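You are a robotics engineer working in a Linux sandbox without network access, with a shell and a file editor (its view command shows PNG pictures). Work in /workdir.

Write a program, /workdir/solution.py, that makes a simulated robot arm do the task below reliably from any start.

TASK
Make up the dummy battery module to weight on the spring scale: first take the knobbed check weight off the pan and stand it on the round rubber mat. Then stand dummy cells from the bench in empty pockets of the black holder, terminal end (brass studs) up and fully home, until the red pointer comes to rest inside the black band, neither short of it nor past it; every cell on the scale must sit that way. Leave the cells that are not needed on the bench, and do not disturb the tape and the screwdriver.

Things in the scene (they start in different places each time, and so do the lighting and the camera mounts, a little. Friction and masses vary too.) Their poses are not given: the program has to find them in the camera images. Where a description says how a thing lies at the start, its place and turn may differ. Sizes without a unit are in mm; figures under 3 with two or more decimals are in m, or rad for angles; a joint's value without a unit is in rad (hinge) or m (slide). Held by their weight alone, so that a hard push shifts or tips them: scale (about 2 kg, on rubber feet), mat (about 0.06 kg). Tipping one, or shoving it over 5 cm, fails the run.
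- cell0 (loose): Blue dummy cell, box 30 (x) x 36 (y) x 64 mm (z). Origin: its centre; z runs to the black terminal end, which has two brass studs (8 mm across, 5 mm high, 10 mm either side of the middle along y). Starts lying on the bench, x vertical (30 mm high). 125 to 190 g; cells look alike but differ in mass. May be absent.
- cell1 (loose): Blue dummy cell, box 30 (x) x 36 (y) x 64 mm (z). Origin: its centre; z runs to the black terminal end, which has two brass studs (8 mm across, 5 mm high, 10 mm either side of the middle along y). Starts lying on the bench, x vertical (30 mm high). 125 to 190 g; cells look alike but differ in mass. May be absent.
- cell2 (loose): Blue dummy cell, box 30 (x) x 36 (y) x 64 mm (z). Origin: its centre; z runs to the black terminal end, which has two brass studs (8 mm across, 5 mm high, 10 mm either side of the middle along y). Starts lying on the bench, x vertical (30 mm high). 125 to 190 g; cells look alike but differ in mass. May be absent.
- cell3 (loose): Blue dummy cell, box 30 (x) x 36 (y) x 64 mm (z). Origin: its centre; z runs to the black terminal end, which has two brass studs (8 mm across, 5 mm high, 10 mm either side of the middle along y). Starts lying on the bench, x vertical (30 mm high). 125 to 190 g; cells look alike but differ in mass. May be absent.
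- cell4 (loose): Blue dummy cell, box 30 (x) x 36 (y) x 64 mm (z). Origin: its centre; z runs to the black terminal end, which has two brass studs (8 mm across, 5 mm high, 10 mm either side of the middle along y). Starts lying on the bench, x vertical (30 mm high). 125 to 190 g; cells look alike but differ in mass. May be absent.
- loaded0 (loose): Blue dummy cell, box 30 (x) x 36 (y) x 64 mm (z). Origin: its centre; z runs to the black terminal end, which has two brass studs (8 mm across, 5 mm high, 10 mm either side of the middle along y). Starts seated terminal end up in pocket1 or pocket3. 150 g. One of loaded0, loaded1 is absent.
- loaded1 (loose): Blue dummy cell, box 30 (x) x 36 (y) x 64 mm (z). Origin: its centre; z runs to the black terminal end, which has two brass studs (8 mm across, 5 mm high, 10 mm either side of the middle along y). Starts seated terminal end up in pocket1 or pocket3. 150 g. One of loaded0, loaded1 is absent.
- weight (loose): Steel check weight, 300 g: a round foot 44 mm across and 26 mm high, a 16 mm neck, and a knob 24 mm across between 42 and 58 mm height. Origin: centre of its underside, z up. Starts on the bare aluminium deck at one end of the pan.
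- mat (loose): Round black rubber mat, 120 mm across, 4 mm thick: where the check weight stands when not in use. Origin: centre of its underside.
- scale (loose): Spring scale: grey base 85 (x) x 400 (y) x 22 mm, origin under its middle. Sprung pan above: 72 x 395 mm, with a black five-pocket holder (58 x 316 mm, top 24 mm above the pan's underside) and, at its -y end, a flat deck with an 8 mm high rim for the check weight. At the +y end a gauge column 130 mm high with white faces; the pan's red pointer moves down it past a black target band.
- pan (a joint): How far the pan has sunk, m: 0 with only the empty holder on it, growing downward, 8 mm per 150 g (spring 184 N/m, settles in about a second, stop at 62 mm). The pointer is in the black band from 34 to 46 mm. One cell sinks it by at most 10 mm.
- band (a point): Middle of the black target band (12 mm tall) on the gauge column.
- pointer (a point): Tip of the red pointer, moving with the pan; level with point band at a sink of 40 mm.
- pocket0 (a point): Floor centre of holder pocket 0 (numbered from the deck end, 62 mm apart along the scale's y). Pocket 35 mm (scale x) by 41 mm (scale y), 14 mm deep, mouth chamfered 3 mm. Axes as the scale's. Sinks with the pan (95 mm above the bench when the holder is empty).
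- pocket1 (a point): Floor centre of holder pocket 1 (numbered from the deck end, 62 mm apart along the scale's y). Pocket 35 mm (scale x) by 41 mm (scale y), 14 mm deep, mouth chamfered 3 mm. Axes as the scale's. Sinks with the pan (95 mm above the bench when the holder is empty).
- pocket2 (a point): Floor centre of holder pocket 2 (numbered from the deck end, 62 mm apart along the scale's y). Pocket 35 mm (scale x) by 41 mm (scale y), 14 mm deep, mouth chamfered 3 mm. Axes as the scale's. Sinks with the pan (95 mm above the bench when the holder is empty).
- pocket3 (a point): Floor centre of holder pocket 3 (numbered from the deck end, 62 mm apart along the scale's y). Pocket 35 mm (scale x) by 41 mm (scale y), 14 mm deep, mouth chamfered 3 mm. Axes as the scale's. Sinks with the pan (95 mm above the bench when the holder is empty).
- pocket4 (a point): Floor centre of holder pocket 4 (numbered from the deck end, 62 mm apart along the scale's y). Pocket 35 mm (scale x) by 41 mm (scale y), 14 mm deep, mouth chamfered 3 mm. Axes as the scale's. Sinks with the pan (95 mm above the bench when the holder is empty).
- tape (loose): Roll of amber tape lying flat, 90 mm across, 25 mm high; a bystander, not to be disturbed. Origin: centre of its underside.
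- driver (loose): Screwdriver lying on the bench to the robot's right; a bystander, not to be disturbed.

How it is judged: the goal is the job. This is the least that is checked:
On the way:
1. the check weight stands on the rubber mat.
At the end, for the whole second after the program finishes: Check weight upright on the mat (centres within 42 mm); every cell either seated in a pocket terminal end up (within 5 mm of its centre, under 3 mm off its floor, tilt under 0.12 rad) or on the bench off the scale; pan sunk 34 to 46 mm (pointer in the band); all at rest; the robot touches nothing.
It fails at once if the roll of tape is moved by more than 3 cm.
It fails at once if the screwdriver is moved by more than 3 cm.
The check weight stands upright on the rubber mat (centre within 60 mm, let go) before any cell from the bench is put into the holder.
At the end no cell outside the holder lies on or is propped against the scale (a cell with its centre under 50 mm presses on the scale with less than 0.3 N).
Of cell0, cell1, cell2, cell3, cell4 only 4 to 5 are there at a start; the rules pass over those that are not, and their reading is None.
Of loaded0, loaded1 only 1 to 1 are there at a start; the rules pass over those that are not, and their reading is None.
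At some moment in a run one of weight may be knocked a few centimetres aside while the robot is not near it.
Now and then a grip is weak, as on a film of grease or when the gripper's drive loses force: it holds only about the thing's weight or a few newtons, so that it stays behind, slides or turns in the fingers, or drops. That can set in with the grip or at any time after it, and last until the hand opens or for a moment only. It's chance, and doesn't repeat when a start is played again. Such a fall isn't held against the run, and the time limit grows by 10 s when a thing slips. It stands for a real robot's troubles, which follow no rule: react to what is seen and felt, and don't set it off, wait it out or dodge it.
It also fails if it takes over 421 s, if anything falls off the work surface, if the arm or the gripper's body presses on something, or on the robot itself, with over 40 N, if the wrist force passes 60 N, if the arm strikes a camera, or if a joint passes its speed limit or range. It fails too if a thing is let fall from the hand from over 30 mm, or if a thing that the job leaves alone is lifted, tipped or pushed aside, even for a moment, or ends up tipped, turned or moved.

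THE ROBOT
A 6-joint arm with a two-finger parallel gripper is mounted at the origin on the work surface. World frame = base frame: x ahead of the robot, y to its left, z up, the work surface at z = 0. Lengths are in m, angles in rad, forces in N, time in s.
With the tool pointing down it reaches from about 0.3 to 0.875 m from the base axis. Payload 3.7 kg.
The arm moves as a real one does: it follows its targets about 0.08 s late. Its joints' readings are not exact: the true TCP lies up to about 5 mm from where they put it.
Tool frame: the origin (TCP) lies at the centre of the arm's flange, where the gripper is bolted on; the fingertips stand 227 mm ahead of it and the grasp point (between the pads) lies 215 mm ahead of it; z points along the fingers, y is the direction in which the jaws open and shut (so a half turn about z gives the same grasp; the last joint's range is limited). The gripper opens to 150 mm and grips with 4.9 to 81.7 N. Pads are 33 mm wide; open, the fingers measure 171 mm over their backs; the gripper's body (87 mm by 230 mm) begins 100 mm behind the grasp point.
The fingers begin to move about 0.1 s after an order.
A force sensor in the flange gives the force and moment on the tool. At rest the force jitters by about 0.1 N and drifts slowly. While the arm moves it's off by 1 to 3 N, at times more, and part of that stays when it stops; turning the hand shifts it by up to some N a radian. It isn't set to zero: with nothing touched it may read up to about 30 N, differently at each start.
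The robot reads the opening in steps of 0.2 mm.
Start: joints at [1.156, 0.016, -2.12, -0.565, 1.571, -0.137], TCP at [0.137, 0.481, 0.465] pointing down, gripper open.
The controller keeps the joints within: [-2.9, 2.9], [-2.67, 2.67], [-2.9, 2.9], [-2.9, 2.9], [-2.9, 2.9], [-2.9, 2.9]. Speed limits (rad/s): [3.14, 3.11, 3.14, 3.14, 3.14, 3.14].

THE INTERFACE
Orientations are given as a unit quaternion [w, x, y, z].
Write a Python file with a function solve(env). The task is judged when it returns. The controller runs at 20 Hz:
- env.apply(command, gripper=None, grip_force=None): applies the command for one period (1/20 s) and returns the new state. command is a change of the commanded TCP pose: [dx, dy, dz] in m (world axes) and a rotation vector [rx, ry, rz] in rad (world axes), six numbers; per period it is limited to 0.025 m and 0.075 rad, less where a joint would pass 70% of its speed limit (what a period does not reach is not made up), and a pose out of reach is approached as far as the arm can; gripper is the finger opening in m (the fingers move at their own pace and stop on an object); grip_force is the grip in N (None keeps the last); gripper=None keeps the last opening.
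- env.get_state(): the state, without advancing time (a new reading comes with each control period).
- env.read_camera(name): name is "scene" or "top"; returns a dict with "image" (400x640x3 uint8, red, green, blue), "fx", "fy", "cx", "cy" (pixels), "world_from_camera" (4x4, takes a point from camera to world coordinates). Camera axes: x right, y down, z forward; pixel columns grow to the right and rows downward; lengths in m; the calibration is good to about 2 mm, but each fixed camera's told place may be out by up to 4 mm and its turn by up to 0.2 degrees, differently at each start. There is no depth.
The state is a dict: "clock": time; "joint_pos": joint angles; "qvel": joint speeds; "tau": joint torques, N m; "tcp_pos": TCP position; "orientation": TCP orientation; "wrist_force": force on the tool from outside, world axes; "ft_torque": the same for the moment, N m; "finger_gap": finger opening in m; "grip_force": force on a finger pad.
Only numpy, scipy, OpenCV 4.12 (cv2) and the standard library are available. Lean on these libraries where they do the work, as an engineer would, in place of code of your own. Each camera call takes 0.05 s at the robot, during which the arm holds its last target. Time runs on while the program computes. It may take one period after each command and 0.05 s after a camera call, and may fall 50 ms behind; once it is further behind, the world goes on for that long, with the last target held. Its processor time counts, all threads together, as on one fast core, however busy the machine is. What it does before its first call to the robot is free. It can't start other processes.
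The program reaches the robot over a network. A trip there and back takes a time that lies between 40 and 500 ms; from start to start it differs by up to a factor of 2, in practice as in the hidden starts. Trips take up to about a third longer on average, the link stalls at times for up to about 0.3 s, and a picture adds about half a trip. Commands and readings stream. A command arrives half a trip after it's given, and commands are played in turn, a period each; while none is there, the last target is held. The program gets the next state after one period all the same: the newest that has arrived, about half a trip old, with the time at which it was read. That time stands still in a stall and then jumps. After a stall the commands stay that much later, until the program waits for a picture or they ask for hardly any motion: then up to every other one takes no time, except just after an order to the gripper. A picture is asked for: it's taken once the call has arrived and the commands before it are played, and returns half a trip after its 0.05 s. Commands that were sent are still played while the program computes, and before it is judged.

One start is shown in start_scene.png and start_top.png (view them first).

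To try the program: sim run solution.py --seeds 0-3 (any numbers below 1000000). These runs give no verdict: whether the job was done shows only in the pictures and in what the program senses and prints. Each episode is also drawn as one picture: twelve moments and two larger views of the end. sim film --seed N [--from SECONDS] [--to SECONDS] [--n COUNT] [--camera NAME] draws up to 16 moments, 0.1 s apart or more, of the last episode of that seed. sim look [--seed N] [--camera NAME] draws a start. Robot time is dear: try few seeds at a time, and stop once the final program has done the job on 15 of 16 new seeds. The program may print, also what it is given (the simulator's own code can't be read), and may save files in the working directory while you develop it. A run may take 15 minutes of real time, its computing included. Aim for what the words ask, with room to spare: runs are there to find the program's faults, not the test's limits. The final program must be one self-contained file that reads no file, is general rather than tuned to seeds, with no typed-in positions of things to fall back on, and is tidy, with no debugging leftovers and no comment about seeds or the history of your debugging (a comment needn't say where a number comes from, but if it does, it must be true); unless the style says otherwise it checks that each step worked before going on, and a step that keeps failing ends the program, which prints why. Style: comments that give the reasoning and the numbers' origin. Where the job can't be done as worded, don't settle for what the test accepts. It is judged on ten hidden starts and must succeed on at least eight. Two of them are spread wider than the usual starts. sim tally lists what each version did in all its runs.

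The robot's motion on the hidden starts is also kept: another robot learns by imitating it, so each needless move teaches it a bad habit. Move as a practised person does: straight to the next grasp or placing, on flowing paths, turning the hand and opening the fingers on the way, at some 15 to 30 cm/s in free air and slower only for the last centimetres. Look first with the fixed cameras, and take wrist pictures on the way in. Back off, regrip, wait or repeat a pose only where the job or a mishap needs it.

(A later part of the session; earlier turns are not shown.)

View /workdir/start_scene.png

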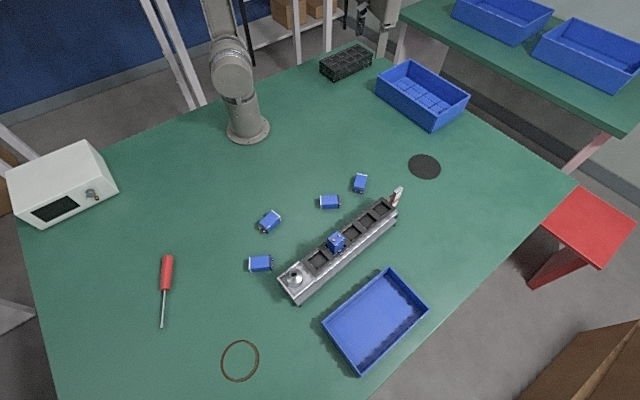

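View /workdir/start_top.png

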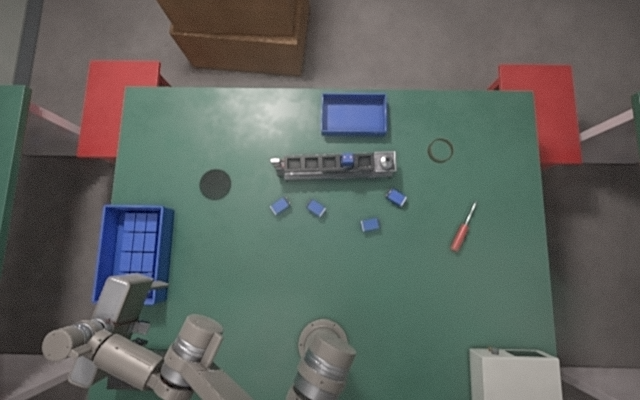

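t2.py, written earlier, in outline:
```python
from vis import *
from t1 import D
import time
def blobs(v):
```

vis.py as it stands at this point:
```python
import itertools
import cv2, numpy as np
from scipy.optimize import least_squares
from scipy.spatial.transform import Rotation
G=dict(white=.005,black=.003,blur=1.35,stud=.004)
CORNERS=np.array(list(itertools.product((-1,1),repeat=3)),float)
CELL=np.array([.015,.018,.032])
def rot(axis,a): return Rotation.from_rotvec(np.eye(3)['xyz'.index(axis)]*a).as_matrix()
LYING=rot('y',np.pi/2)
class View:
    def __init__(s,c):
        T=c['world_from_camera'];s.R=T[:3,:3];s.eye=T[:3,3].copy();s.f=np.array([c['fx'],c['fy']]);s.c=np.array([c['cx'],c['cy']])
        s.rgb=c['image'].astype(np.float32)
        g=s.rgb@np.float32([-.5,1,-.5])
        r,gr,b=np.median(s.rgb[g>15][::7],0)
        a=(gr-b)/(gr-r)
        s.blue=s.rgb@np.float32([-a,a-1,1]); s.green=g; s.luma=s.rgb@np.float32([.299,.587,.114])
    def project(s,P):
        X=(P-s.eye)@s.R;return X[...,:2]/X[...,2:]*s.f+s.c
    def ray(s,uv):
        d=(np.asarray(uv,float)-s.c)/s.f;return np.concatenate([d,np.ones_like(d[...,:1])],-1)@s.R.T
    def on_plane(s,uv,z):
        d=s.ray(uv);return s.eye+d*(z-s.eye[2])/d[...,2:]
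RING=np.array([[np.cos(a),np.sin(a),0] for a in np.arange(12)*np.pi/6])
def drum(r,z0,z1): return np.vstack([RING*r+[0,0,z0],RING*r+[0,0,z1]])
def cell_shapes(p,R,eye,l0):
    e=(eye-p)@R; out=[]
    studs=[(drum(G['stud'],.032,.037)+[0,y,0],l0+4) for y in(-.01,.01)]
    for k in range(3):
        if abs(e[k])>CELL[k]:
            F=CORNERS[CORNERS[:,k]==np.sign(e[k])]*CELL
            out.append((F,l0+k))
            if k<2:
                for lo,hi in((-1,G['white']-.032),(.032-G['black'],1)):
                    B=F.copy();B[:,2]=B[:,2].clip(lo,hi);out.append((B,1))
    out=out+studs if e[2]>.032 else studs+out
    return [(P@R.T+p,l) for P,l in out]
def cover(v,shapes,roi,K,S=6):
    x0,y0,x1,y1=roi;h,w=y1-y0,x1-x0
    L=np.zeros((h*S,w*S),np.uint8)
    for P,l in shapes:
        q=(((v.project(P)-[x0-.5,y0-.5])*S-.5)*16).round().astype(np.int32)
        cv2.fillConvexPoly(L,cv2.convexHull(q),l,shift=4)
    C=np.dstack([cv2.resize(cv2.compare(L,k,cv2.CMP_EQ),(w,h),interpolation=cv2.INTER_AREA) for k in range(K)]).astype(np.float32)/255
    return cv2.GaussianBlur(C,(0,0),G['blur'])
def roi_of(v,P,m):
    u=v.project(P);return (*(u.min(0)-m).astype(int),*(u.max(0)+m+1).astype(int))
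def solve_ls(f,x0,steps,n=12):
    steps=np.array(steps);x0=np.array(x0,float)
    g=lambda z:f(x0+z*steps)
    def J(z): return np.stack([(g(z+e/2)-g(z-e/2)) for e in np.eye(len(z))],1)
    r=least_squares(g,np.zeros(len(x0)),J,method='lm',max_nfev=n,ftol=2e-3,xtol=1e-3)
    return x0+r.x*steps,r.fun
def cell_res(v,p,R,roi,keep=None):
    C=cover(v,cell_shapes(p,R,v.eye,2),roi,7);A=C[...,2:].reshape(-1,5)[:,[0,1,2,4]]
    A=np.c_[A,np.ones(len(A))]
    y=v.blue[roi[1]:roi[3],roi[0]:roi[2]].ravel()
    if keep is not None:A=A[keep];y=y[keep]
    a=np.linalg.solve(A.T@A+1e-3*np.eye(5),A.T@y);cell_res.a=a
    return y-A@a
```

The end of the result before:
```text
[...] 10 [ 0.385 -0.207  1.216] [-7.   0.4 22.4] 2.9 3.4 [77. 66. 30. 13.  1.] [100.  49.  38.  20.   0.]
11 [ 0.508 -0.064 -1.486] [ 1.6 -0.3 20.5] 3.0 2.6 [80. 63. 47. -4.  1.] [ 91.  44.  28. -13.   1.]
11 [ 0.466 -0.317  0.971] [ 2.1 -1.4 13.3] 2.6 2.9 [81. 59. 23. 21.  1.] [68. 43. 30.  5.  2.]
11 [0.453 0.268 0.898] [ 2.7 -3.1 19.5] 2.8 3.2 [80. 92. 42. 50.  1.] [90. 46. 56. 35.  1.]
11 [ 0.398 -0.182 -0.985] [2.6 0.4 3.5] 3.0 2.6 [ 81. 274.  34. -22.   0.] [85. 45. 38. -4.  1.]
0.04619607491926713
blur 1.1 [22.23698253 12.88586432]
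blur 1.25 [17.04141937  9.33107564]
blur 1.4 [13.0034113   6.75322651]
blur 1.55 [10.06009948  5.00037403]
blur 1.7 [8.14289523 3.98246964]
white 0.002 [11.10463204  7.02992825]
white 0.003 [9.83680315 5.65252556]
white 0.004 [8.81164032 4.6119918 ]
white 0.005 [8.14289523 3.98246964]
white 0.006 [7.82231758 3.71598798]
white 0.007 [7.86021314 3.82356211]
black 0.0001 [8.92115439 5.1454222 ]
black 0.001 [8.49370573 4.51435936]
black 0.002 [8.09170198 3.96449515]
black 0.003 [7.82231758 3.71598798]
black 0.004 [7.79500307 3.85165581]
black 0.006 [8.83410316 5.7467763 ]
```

```bash
cd /workdir; cat > t3.py <<'E'
from vis import *
import vis,ov
from t2 import D,loaded,cells,fit
G.update(white=.006,black=.0035)
for val in (1.7,1.8,1.9,2.0,2.1):
    G['blur']=val;print(val,np.median([[fit(k,fit(k,x,i)[0][0],i)[0][1].var() for i in(0,1)] for k,x in cells[::4]],0))
G['blur']=1.85
def box(lo,hi): return (np.array(lo)+hi)/2+CORNERS*(np.array(hi)-lo)/2
def parts(g,s):
    z=.085-s
    return [box([-.0425,g[0],g[2]],[.0425,g[0]+.4,.022]),box([-.036,g[1],z],[.036,g[1]+.395,z+g[3]]),box([-.036,g[1],z],[.036,g[1]+.075,z+g[3]+.008]),box([-.029,-.158,z],[.029,.158,z+.024])]
def sil(v,x,g,s,roi,keep,tile,cell):
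    R=rot('z',x[2]);sh=[(P@R.T+[x[0],x[1],0],1) for P in parts(g,s)+[cell]]
    c=cover(v,sh,roi,1,4)[keep];y=(v.rgb@np.float32([-.75,1,-.25]))[roi[1]:roi[3],roi[0]:roi[2]][keep]
    r=np.zeros(len(y))
    for t in np.unique(tile):
        m=tile==t;A=np.c_[c[m],np.ones(m.sum())];r[m]=y[m]-A@np.linalg.lstsq(A,y[m])[0]
    return r
g0=[-.238,-.236,.0,.005]
S=[]
for k,c in loaded:
  v=D[k]['V'][0]
  gr=v.rgb@np.float32([-.75,1,-.25]);n,L=cv2.connectedComponents((gr<15).astype(np.uint8));u=v.project(c).round().astype(int)
  yy,xx=np.nonzero(L==L[u[1],u[0]]);P=v.on_plane(np.c_[xx,yy],.06);m=P.mean(0);ax=np.linalg.svd((P-m)[:,:2],full_matrices=False)[2][0];ax*=np.sign(ax[1]);yaw=np.arctan2(-ax[0],ax[1])
  c=v.on_plane(v.project(c),.115);py=.062 if (c-m)[:2]@ax>0 else -.062
  x=np.r_[c[:2]-ax*py,yaw];row=[]
  for i,v in enumerate(D[k]['V']):
    cell=CORNERS*CELL+[0,py,.103]
    for it in range(2):
      R=rot('z',x[2]);roi=roi_of(v,np.vstack(parts(g0,.024))@R.T+[x[0],x[1],0],10)
      cv=cover(v,[(P@R.T+[x[0],x[1],0],1) for P in parts(g0,.024)],roi,1,4)
      uu,vv=np.meshgrid(np.arange(roi[0],roi[2]),np.arange(roi[1],roi[3]));Q=(v.on_plane(np.dstack([uu,vv]),.05)-[x[0],x[1],0])@R
      keep=(cv[...,0]>.02)&(cv[...,0]<.995)&(Q[...,1]<.13)
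      tile=(((Q[...,1]+.29)//.07)*2+(Q[...,0]>0))[keep]
      x,r=solve_ls(lambda x:sil(v,x,g0,.024,roi,keep,tile,cell),x,[.001,.001,.005])
    R=rot('z',x[2]);p=R@[0,py,.103]+[x[0],x[1],0];ro=roi_of(v,CORNERS*CELL+p,5)
    def f(d):
        sh=cell_shapes(np.zeros(3),np.eye(3),(v.eye-p)@R,2)
        sh=[(np.maximum(P,[-1,-1,-.020])@R.T+p+R@[d[0],d[1],0],l) for P,l in sh]
        C=cover(v,sh,ro,7).reshape(-1,7);A=np.c_[C[:,[2,3,4,6]],np.ones(len(C))];y=v.blue[ro[1]:ro[3],ro[0]:ro[2]].ravel()
        a=np.linalg.solve(A.T@A+np.eye(5),A.T@y+[42,42,78,0,0]);f.a=a;return y-A@a
    d,rr=solve_ls(f,[0,0],[.001,.001])
    print(k,i,x.round(4),r.std().round(2),(d*1e3).round(1),rr.std().round(2),f.a.round(),end=' | ')
    if k in(0,2): S.append(ov.view(D[k][('top','scene')[i]][0],[P@R.T+[x[0],x[1],0] for P in parts(g0,.024)+[cell]+[box([-.0205,j*.062-.0235,.085],[.0205,j*.062+.0235,.085]) for j in range(-2,3)]],[x[0],x[1]-.02,.07],(80,55),7))
  print()
cv2.imwrite('pics/a.png',np.vstack([np.hstack(S[:2]),np.hstack(S[2:])]))
E
OMP_NUM_THREADS=1 python3 t3.py
```

View /workdir/pics/a.png

```text
1.7 [1.95170397 2.15081621]
1.8 [1.25975973 1.77530375]
1.9 [0.91830833 1.7517182 ]
2.0 [0.7413164  1.90862302]
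2.1 [0.8761465  2.32671783]
Traceback (most recent call last):
  File "/workdir/t3.py", line 33, in <module>
    keep=(cv[...,0]>.02)&(cv[...,0]<.995)&(Q[...,1]<.13)
         ~~~~~~~~~~~~~~~~~~~~~~~~~~~~~~~~^^~~~~~~~~~~~~~
ValueError: operands could not be broadcast together with shapes (60,) (60,133)
```

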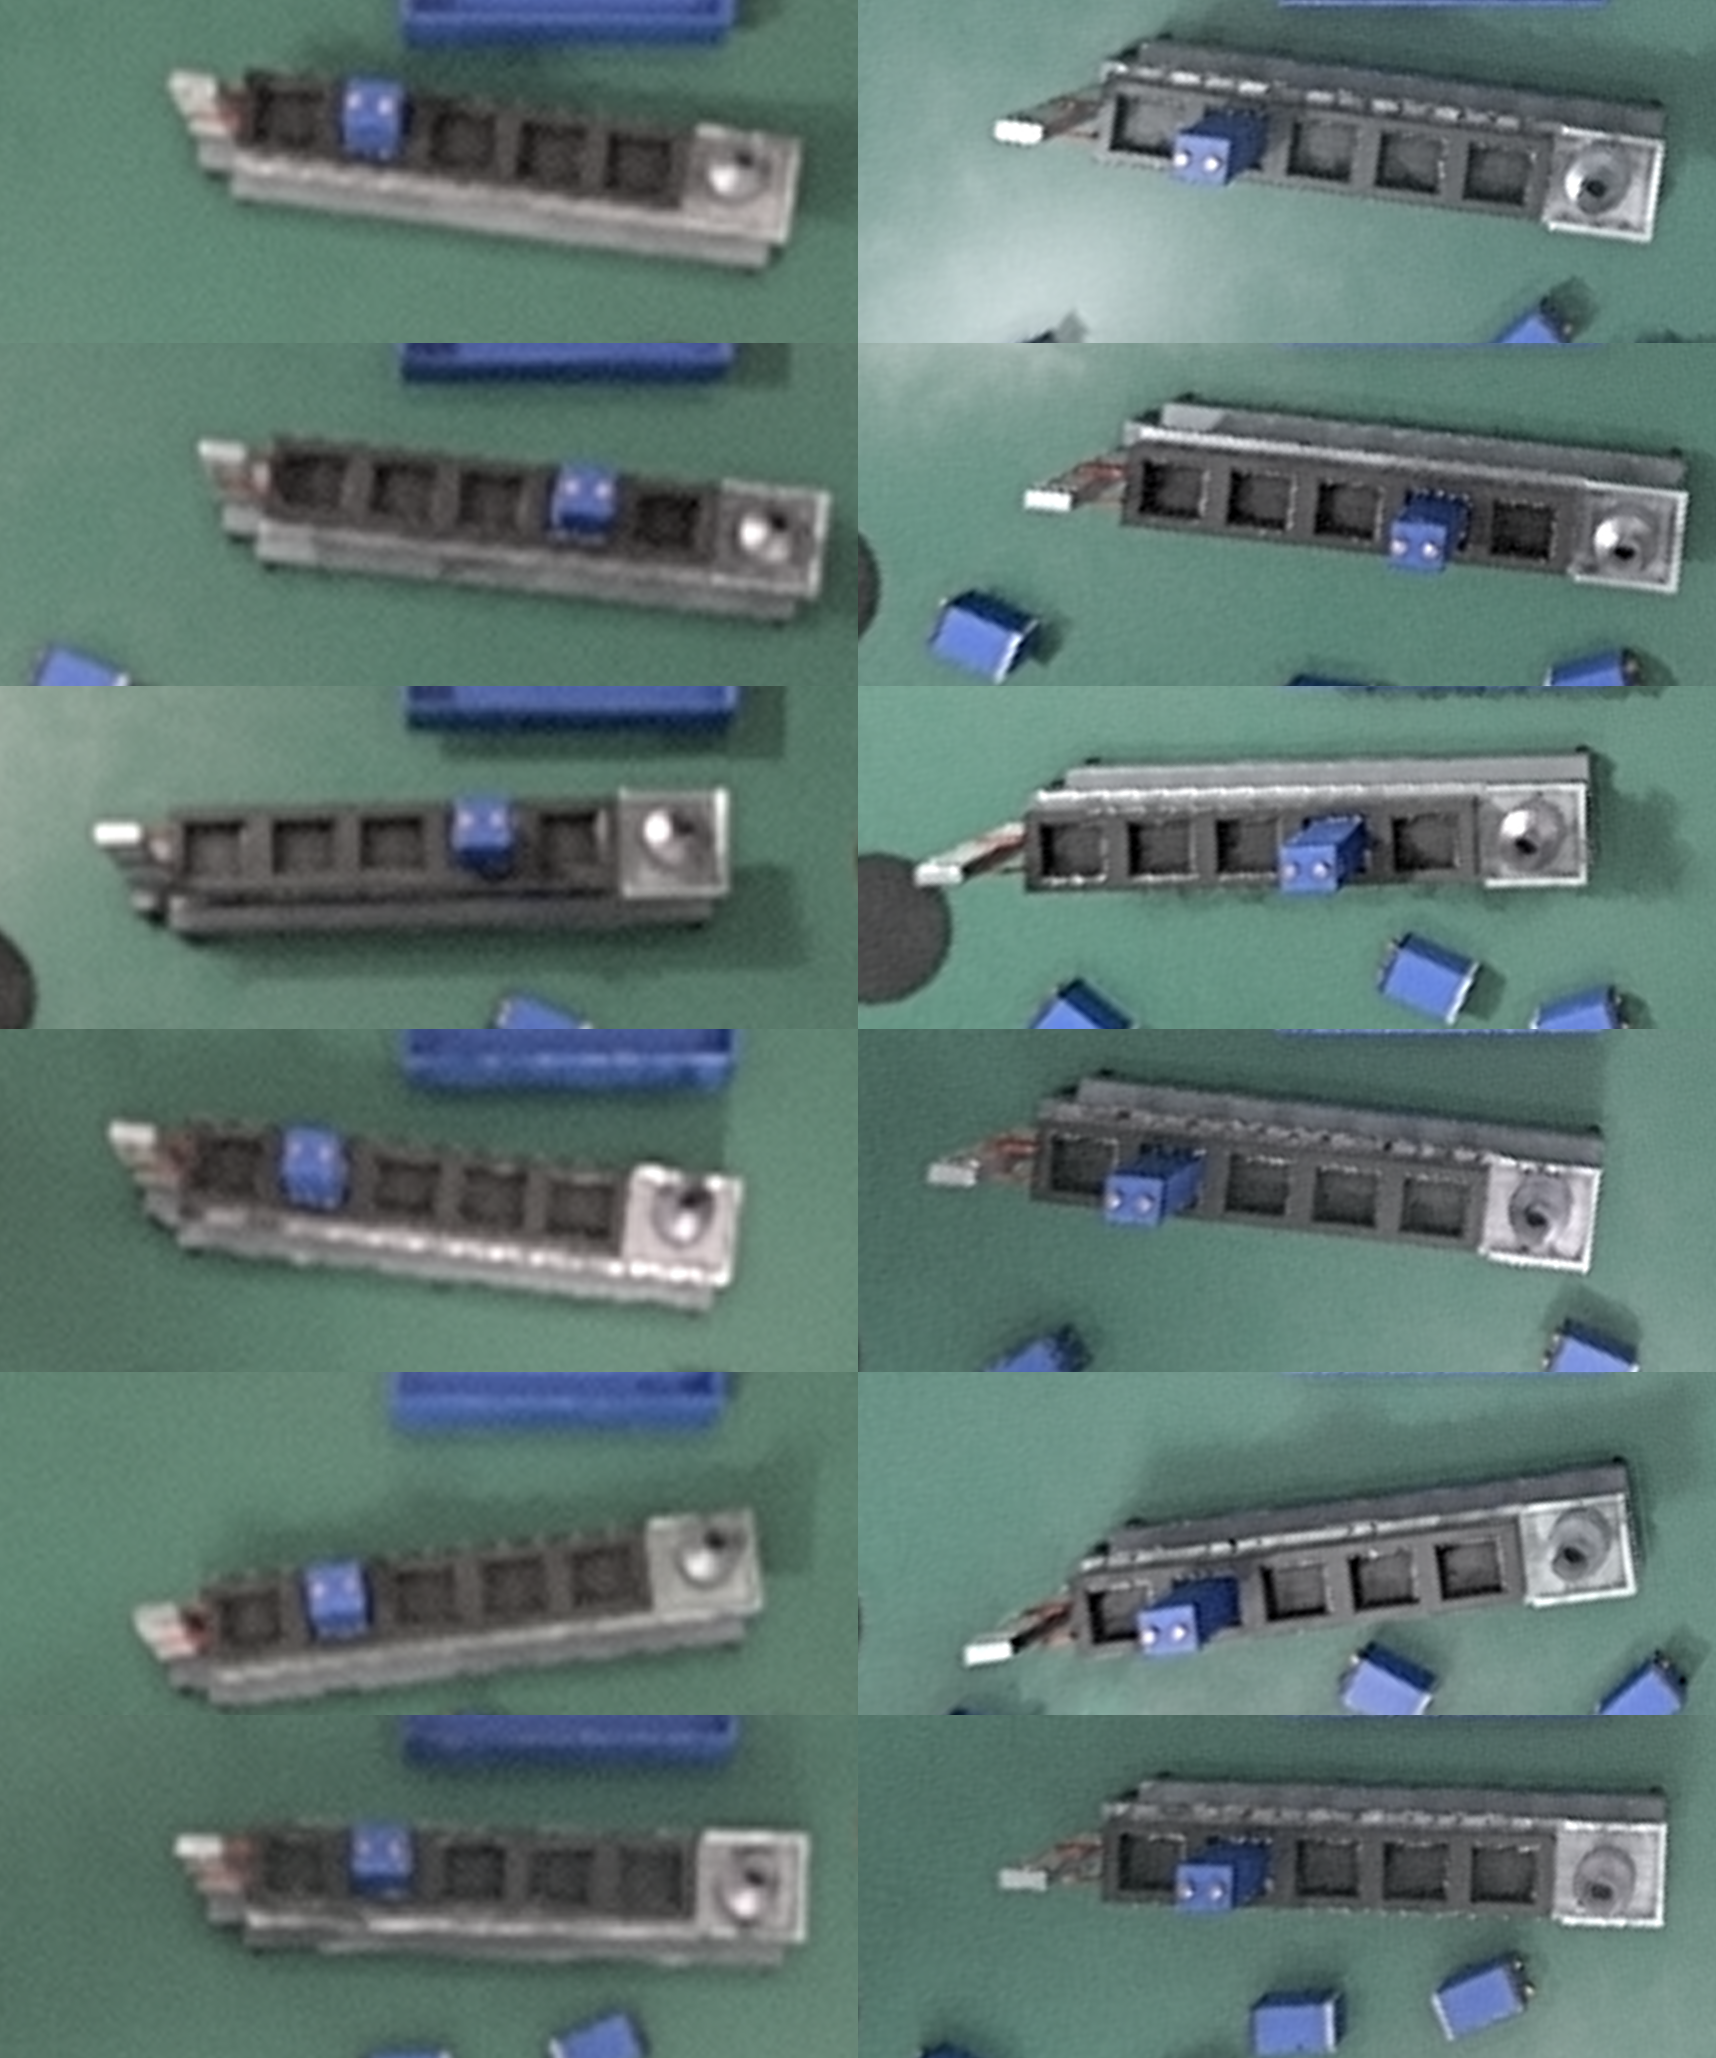

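```bash
cd /workdir; sed -i "s/return cv2.GaussianBlur(C,(0,0),G\['blur'\])/return cv2.GaussianBlur(C,(0,0),G['blur']).reshape(h,w,K)/" vis.py; sed -i "s/^for val in (1.7.*/for val in ():/; s/G\['blur'\]=1.85/G['blur']=1.93/" t3.py; OMP_NUM_THREADS=1 python3 t3.py
```

View /workdir/pics/a.png

```text
0 0 [ 0.6626 -0.0264 -0.1312] 1.17 [0.  2.3] 3.2 [ 77.  33.  79. -12.   1.] | 0 1 [ 0.6548 -0.0243 -0.1367] 1.15 [0.1 0. ] 2.76 [ 38.  33.  62. -37.   3.] | 
1 0 [ 0.649  -0.0488 -0.1104] 1.33 [-0.2  5.2] 1.72 [ 56.  49.  76. -12.  -0.] | 1 1 [ 0.6431 -0.0429 -0.1153] 1.51 [0.6 0.1] 2.55 [ 47.  30.  82. -31.   2.] | 
2 0 [0.6482 0.0242 0.0252] 1.1 [1.4 0.6] 1.78 [ 58.  43.  76. -10.  -1.] | 2 1 [0.647  0.0303 0.0232] 1.42 [ 1.5 -3.2] 2.62 [ 73.  42.  93. -14.   1.] | 
3 0 [ 0.6505  0.0171 -0.1115] 1.19 [-0.3 -0.6] 2.04 [81. 29. 84. -6. -1.] | 3 1 [ 0.6507  0.0244 -0.1232] 1.53 [ 0.6 -5. ] 2.33 [30. 53. 80. -8.  2.] | 
4 0 [0.603  0.0014 0.1285] 0.92 [ 0.3 -0.7] 1.67 [76. 42. 86. -5. -1.] | 4 1 [0.6059 0.001  0.1282] 1.27 [ 1.3 -7.8] 3.28 [ 40.  50.  81. -22.   2.] | 
6 0 [ 0.6201  0.0569 -0.0647] 1.25 [-0.3  2.2] 1.8 [68. 42. 79. -8.  1.] | 6 1 [ 0.6196  0.0622 -0.0532] 1.5 [ 0.4 -3.4] 3.67 [ 48.  43.  72. -46.   2.] | 
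7 0 [0.6261 0.0031 0.0804] 1.03 [0. 0.] 1.63 [73. 47. 78. -8. -1.] | 7 1 [0.6294 0.0095 0.0826] 1.58 [ 0.9 -7.4] 2.89 [37. 67. 87. -5.  3.] | 
8 0 [ 0.6371  0.017  -0.0715] 1.03 [0.4 0.3] 1.71 [ 59.  42.  73. -11.  -1.] | 8 1 [ 0.6374  0.0231 -0.0812] 1.08 [ 2.1 -4.6] 3.1 [ 80.  31.  83. -31.   3.] | 
9 0 [ 0.668  -0.0438 -0.098 ] 1.27 [ 0.6 -0.4] 4.31 [ 75.  33.  71. -12.   3.] | 9 1 [ 0.6696 -0.0384 -0.0992] 1.02 [ 0.3 -1.5] 3.62 [ 42.  34.  76. -40.   3.] | 
10 0 [0.6679 0.0172 0.0839] 1.63 [0.5 1. ] 2.03 [76. 43. 81. -9. -2.] | 10 1 [0.6591 0.0262 0.0804] 1.45 [ 0.3 -5.9] 3.56 [ 50.  54.  57. -49.   3.] | 
11 0 [ 0.6621  0.0133 -0.1241] 0.98 [ 0.4 -0.4] 3.63 [83. 42. 72. -9.  0.] | 11 1 [ 0.664   0.0164 -0.1301] 1.18 [ 1.1 -5.3] 2.8 [ 46.  58.  89. -16.   2.] |
```

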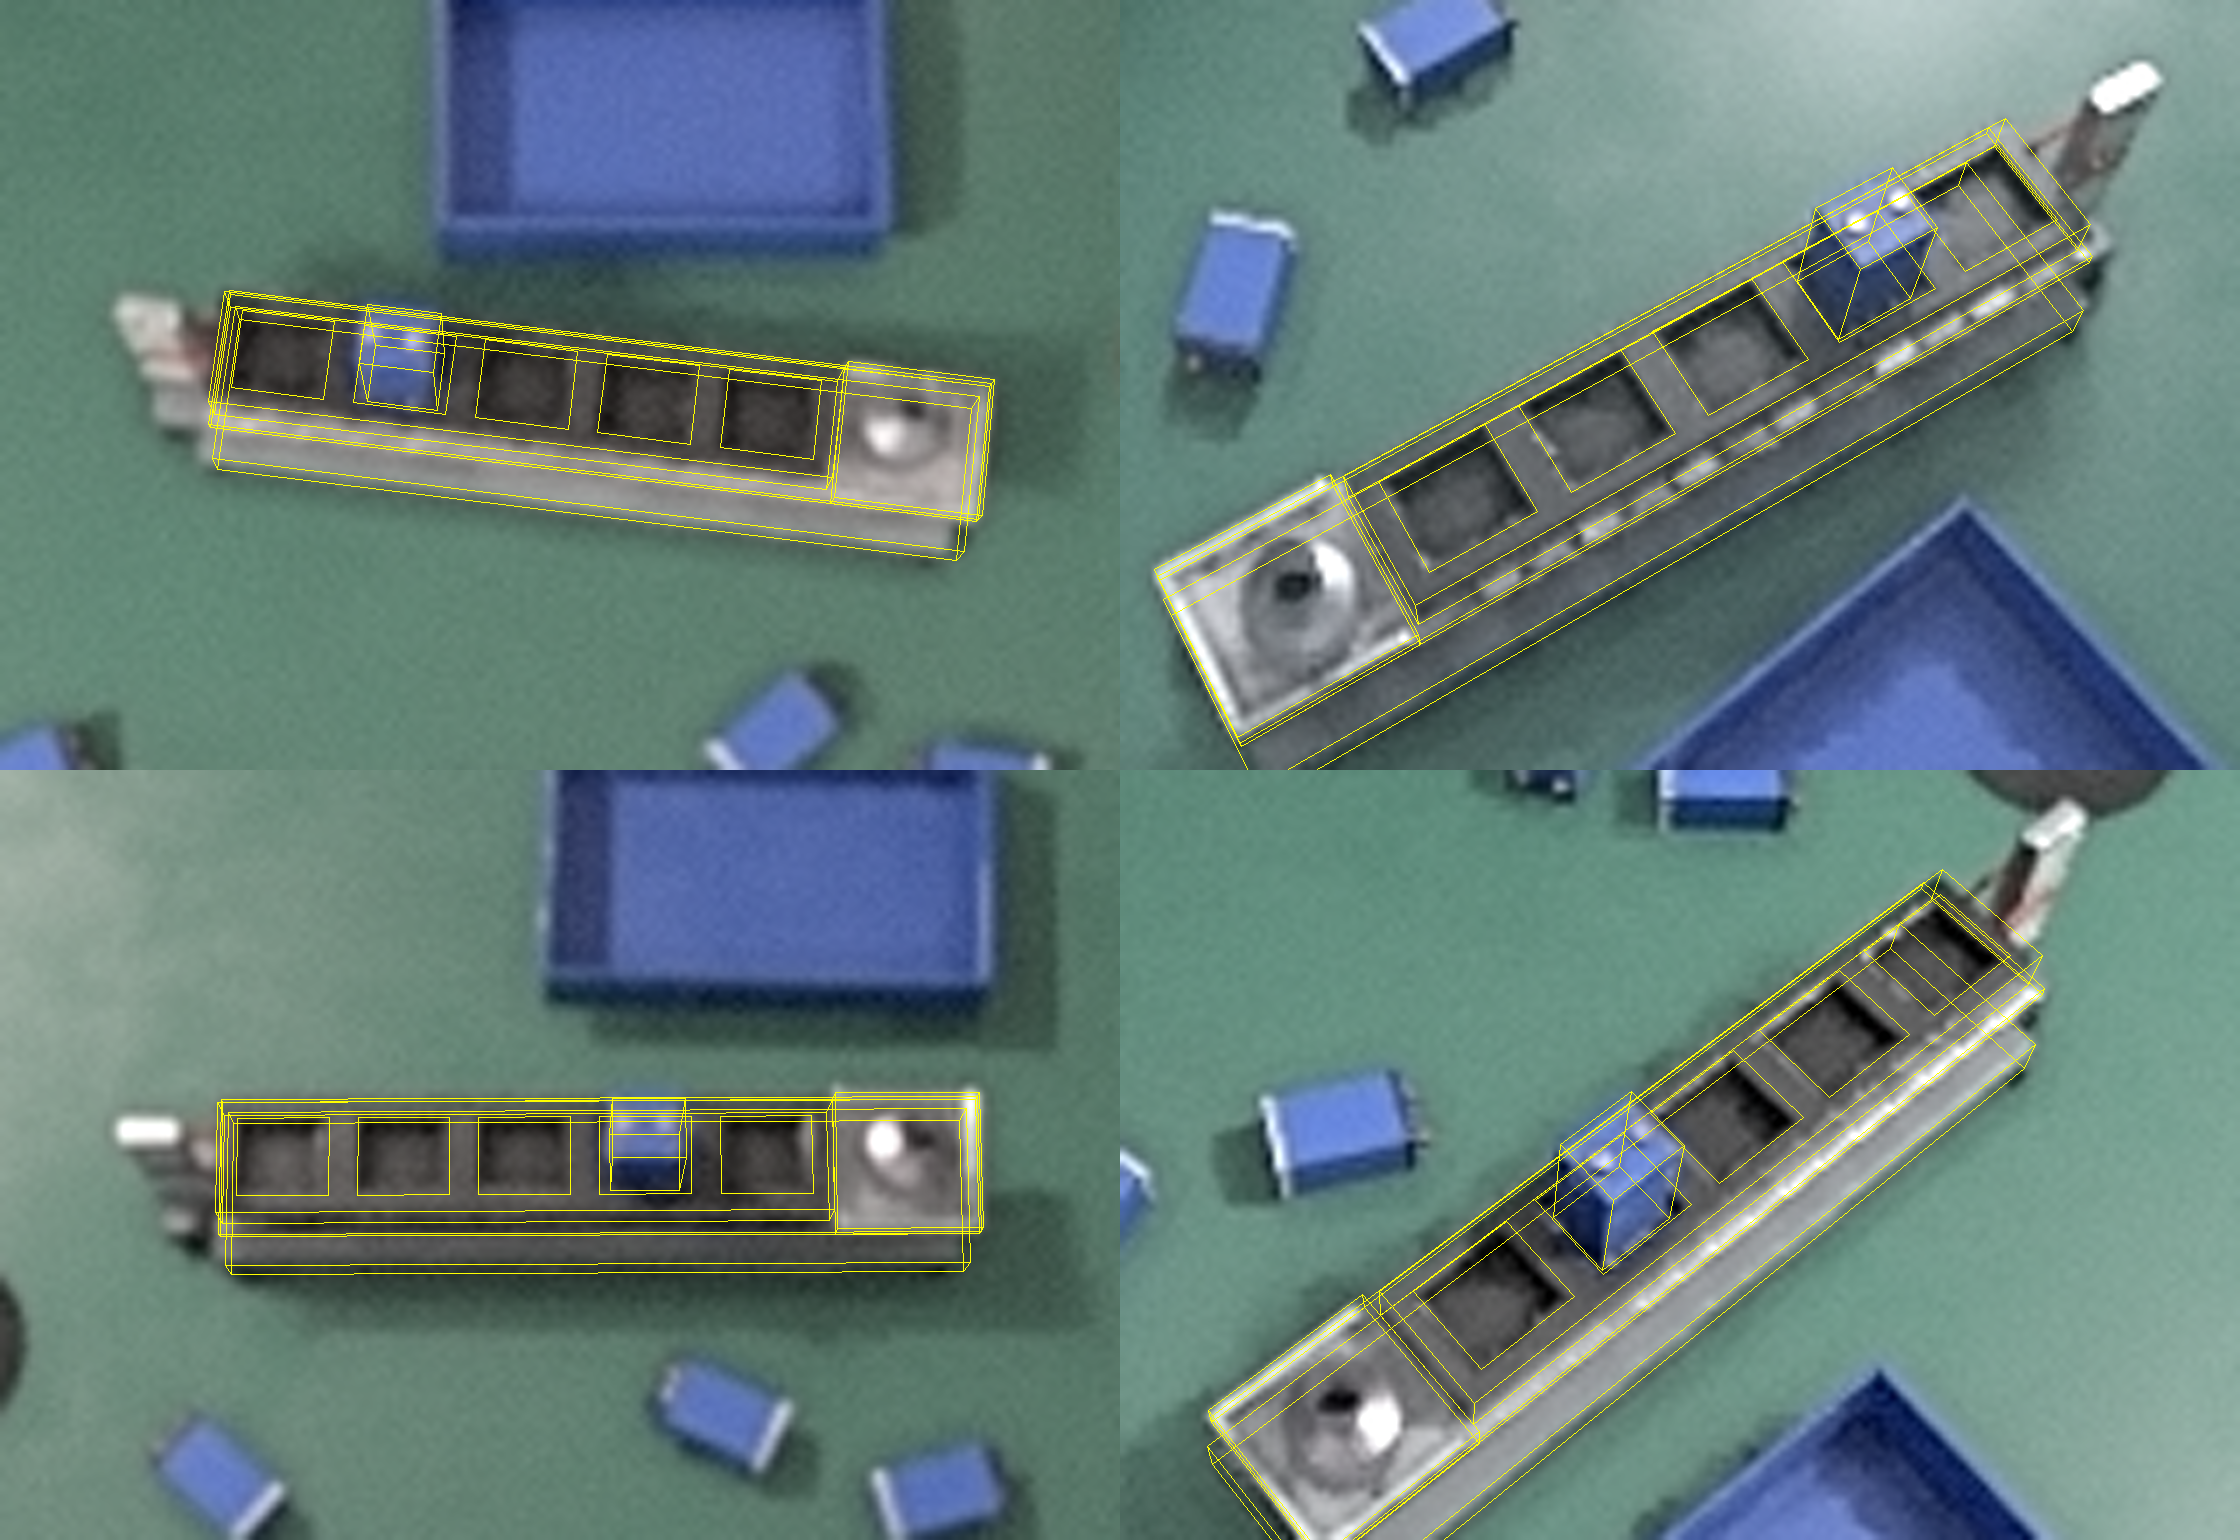

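```bash
cd /workdir; cat > t4.py <<'E'
exec(open('t3.py').read().split("g0=[")[0])
import time,sys
g0=[-.238,-.236,.0,.005]
def faces(lo,hi,e,l):
    B=box(lo,hi);c=B.mean(0);h=B.max(0)-c;out=[]
    for k in range(3):
        if abs(e[k]-c[k])>h[k]: out.append((B[CORNERS[:,k]==np.sign(e[k]-c[k])],l[k]))
    return out
def rectz(hx,hy,y,z): return np.array([[-hx,y-hy,z],[hx,y-hy,z],[hx,y+hy,z],[-hx,y+hy,z]])
def shapes(e,s,py,mode):
    z=.085-s;top=z+.024
    sh=faces([-.0425,-.234,0],[.0425,.166,.022],e,(1,1,1))+faces([-.036,-.236,z],[.036,.159,z+.005],e,(2,2,2))+faces([-.029,-.158,z+.005],[.029,.158,top],e,(3,3,4))
    for j in range(-2,3):
        y=j*.062;M=rectz(.0205,.0235,y,top);N=rectz(.0175,.0205,y,top-.003)
        Fl=rectz(.0175,.0205,y,top-.014);Fl=e+(Fl-e)*(top-.003-e[2])/(top-.014-e[2])
        lo=np.maximum(Fl.min(0),N.min(0));hi=np.minimum(Fl.max(0),N.max(0))
        if mode==0:
            sh+=[(np.vstack([M[[a,(a+1)%4]],N[[a,(a+1)%4]]]),5+a) for a in range(4)]+[(N,9),(box(lo,hi),10)]
        elif mode==1: sh+=[(M,5),(N,9),(box(lo,hi),10)]
        elif mode==2: sh+=[(N,9),(box(lo,hi),10)]
        else: sh+=[((M+N)/2,9),(box(lo,hi),10)]
    sh+=faces([-.036,-.236,z],[.036,-.161,z+.013],e,(11,11,11))+[(rectz(.033,.0345,-.1985,z+.013),12)]
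    sh+=faces([-.015,py-.018,top-.002],[.015,py+.018,top+.05],e,(13,14,15))
    return sh
def res(v,x,s,py,roi,keep,tile,mode):
    R=rot('z',x[2]);o=np.r_[x[:2],0];sh=[(P@R.T+o,l) for P,l in shapes((v.eye-o)@R,s,py,mode)]
    C=cover(v,sh,roi,16,4)[keep];y=v.luma[roi[1]:roi[3],roi[0]:roi[2]][keep];r=np.zeros(len(y))
    for t in np.unique(tile):
        m=tile==t;A=C[m];yy=y[m]-y[m].mean();r[m]=yy-A@np.linalg.solve(A.T@A+.3*np.eye(16),A.T@yy)
    return r/(1+(r/15)**2)**.25
X={}
for k,c in loaded:
  v=D[k]['V'][0]
  gr=v.rgb@np.float32([-.75,1,-.25]);n,L=cv2.connectedComponents((gr<15).astype(np.uint8));u=v.project(c).round().astype(int)
  yy,xx=np.nonzero(L==L[u[1],u[0]]);P=v.on_plane(np.c_[xx,yy],.06);m=P.mean(0);ax=np.linalg.svd((P-m)[:,:2],full_matrices=False)[2][0];ax*=np.sign(ax[1]);yaw=np.arctan2(-ax[0],ax[1])
  c=v.on_plane(v.project(c),.115);py=.062 if (c-m)[:2]@ax>0 else -.062
  x=np.r_[c[:2]-ax*py,yaw]
  for i,v in enumerate(D[k]['V']):
    G['blur']=1.93
    for it in range(2):
      R=rot('z',x[2]);p=R@[0,py,.103]+[x[0],x[1],0];ro=roi_of(v,CORNERS*CELL+p,5)
      def f(d):
        sh=cell_shapes(np.zeros(3),np.eye(3),(v.eye-p)@R,2)
        sh=[(np.maximum(P,[-1,-1,-.020])@R.T+p+[d[0],d[1],0],l) for P,l in sh]
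        C=cover(v,sh,ro,7).reshape(-1,7);A=np.c_[C[:,[2,3,4,6]],np.ones(len(C))];y=v.blue[ro[1]:ro[3],ro[0]:ro[2]].ravel()
        a=np.linalg.solve(A.T@A+np.eye(5),A.T@y+[42,42,78,0,0]);f.a=a;return y-A@a
      d,rr=solve_ls(f,[0,0],[.001,.001]);x[:2]+=d
    pc=p[:2]+d
    G['blur']=(1.,.6)[i]
    for mode in range(4):
     xx=x.copy();t0=time.time()
     for it in range(2):
      R=rot('z',xx[2]);roi=roi_of(v,np.vstack(parts(g0,.024))@R.T+[xx[0],xx[1],0],4)
      uu,vv=np.meshgrid(np.arange(roi[0],roi[2]),np.arange(roi[1],roi[3]));Q=(v.on_plane(np.dstack([uu,vv]),.085)-[xx[0],xx[1],0])@R
      keep=(abs(Q[...,0])<.05)&(Q[...,1]<.155)&(Q[...,1]>-.25)&(v.blue[roi[1]:roi[3],roi[0]:roi[2]]<15)&(np.hypot(Q[...,0],Q[...,1]+.198)>.03)
      tile=((Q[...,1]+.155)//.062).clip(-1)[keep]
      xx,r=solve_ls(lambda x:res(v,x,.024,py,roi,keep,tile,mode),xx,[.001,.001,.005])
     R=rot('z',xx[2]);d=(pc-xx[:2])@R[:2,:2]-[0,py]
     X[k,i,mode]=np.r_[d*1e3,xx[2]*1e3,r.std(),time.time()-t0]
for mode in range(4):
  A=np.array([np.r_[X[k,0,mode],X[k,1,mode]] for k,c in loaded]);A[:,7]-=A[:,2]
  np.set_printoptions(suppress=True,linewidth=150);print(mode);print(A.round(1));print(A.mean(0).round(2),A.std(0).round(2))
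E
OMP_NUM_THREADS=1 python3 t4.py
```

```text
0
[[  -0.4    3.1 -149.     8.3    0.3    1.8    0.5   10.4   12.5    0.5]
 [  -1.3    1.4 -109.9    8.1    0.3    1.9   -0.2   -5.    11.2    0.7]
 [   0.9    1.    17.3    8.6    0.2    1.9    0.5    2.7   13.2    0.5]
 [  -2.5   -2.  -129.9    9.4    0.3    0.3   -1.5    1.4   10.4    0.4]
 [   3.4   -0.4  124.9    7.     0.5    2.5   -1.6   -0.7   12.4    0.8]
 [   0.     0.   -61.8    8.6    0.1    2.    -0.4   -1.1   15.6    0.5]
 [   1.7   -1.7   90.     8.6    0.2    1.4   -1.2  -21.    10.8    0.7]
 [  -1.8   -0.2  -64.2   10.5    0.2    1.5   -0.6  -13.2   11.3    0.5]
 [  -0.3    1.3 -103.7    7.2    0.2    0.7    0.3   -1.4   11.     0.6]
 [   0.4    3.2   82.2    7.5    0.4    1.5   -0.4   -3.4   14.2    1. ]
 [  -1.5   -1.9 -137.2    8.1    0.3    1.    -1.9   -1.6   10.5    0.6]]
[ -0.12   0.35 -40.11   8.35   0.28   1.5   -0.58  -2.98  12.1    0.63] [ 1.63  1.75 96.17  0.94  0.09  0.61  0.82  7.84  1.58  0.15]
1
[[   0.8    0.6 -145.6    8.8    0.3    1.4   -0.2    7.2   12.6    0.5]
 [  -1.1   -2.3 -109.     8.5    0.2    2.    -1.3   -4.9   11.4    0.5]
 [   0.7   -0.3   17.6    9.5    0.1    1.5   -1.4    2.8   13.7    0.5]
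 [   0.4   -1.2 -117.2    9.6    0.3    0.7   -1.7  -11.5   10.7    0.5]
 [   2.8   -1.5  124.8    7.2    0.3    2.6   -2.4    1.8   12.4    0.6]
 [   0.6   -0.9  -58.4    8.8    0.2    1.8   -0.1   -6.5   15.9    0.5]
 [   2.1    0.1   88.4    8.8    0.2    1.5   -0.3  -12.    11.3    0.4]
 [  -0.9    0.4  -60.5   10.8    0.2    1.1   -1.9  -18.8   11.7    0.6]
 [   3.    -0.4  -95.2    7.4    0.3    0.9   -1.    -7.8   11.2    0.6]
 [   1.1   -1.4   78.     8.     0.3    1.2   -0.5   -1.    14.6    1. ]
 [   2.    -1.4 -122.     8.5    0.3    1.6   -1.6  -14.2   10.7    0.6]]
[  1.03  -0.76 -36.28   8.71   0.24   1.47  -1.13  -5.9   12.38   0.57] [ 1.3   0.87 92.01  0.96  0.06  0.5   0.73  7.62  1.63  0.15]
2
[[   0.5    0.6 -143.4    8.9    0.2    1.6   -0.8    4.9   12.8    0.6]
 [  -0.9   -2.1 -108.9    8.5    0.2    2.    -1.2   -5.5   11.4    0.7]
 [   1.1   -0.5   22.8    9.3    0.2    1.5   -1.3   -2.9   13.7    0.5]
 [   0.5   -1.3 -116.9    9.6    0.2    1.2   -1.7   -8.9   10.6    0.5]
 [   2.7   -1.8  125.4    7.2    0.2    2.6   -2.5    1.    12.5    0.6]
 [   0.6   -1.3  -58.1    8.9    0.2    2.1   -1.6   -3.7   16.1    0.5]
 [   1.9    0.5   88.4    9.     0.2    2.2   -0.7  -13.2   11.1    0.6]
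 [  -1.     0.3  -61.1   10.9    0.3    1.1   -2.   -17.1   11.7    0.5]
 [   2.5   -0.3  -97.4    7.5    0.2    1.3   -1.3   -3.9   11.2    0.6]
 [   0.9   -1.7   80.1    8.1    0.3    1.2   -0.6   -2.3   14.8    0.9]
 [   1.6   -1.3 -121.9    8.6    0.3    1.5   -1.7  -15.    10.8    0.5]]
[  0.93  -0.82 -35.55   8.76   0.22   1.67  -1.39  -6.07  12.44   0.6 ] [ 1.15  0.93 92.5   0.97  0.04  0.47  0.53  6.51  1.69  0.12]
3
[[   0.7    0.5 -145.1    8.7    0.2    1.1   -0.2    6.5   12.6    0.4]
 [  -1.5   -2.2 -111.2    8.5    0.3    1.9   -0.4   -3.5   11.9    0.5]
 [   1.2   -0.7   24.9    9.3    0.2    1.5   -0.5   -6.4   14.     0.6]
 [   0.6   -1.4 -116.9    9.6    0.2    0.7   -1.3  -10.9   10.7    0.7]
 [   2.7   -1.5  123.6    7.2    0.3    2.1   -1.4    2.7   12.8    0.6]
 [   0.6   -1.2  -58.1    8.9    0.2    1.5   -0.5   -3.    15.5    0.5]
 [   2.1    0.3   88.3    8.8    0.2    1.6    0.3  -10.    11.3    0.5]
 [  -1.     0.4  -60.5   10.8    0.2    0.8   -1.1  -19.5   11.7    0.5]
 [   2.9   -0.4  -96.1    7.4    0.3    1.2   -0.6   -4.2   11.2    0.6]
 [   1.1   -1.5   78.8    8.     0.3    0.9    0.2   -1.3   14.8    0.9]
 [   2.    -1.1 -122.3    8.5    0.3    1.    -0.7  -12.4   11.     0.5]]
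[  1.04  -0.8  -35.88   8.69   0.25   1.3   -0.57  -5.64  12.51   0.56] [ 1.32  0.87 92.47  0.96  0.05  0.44  0.54  6.97  1.54  0.14]
```

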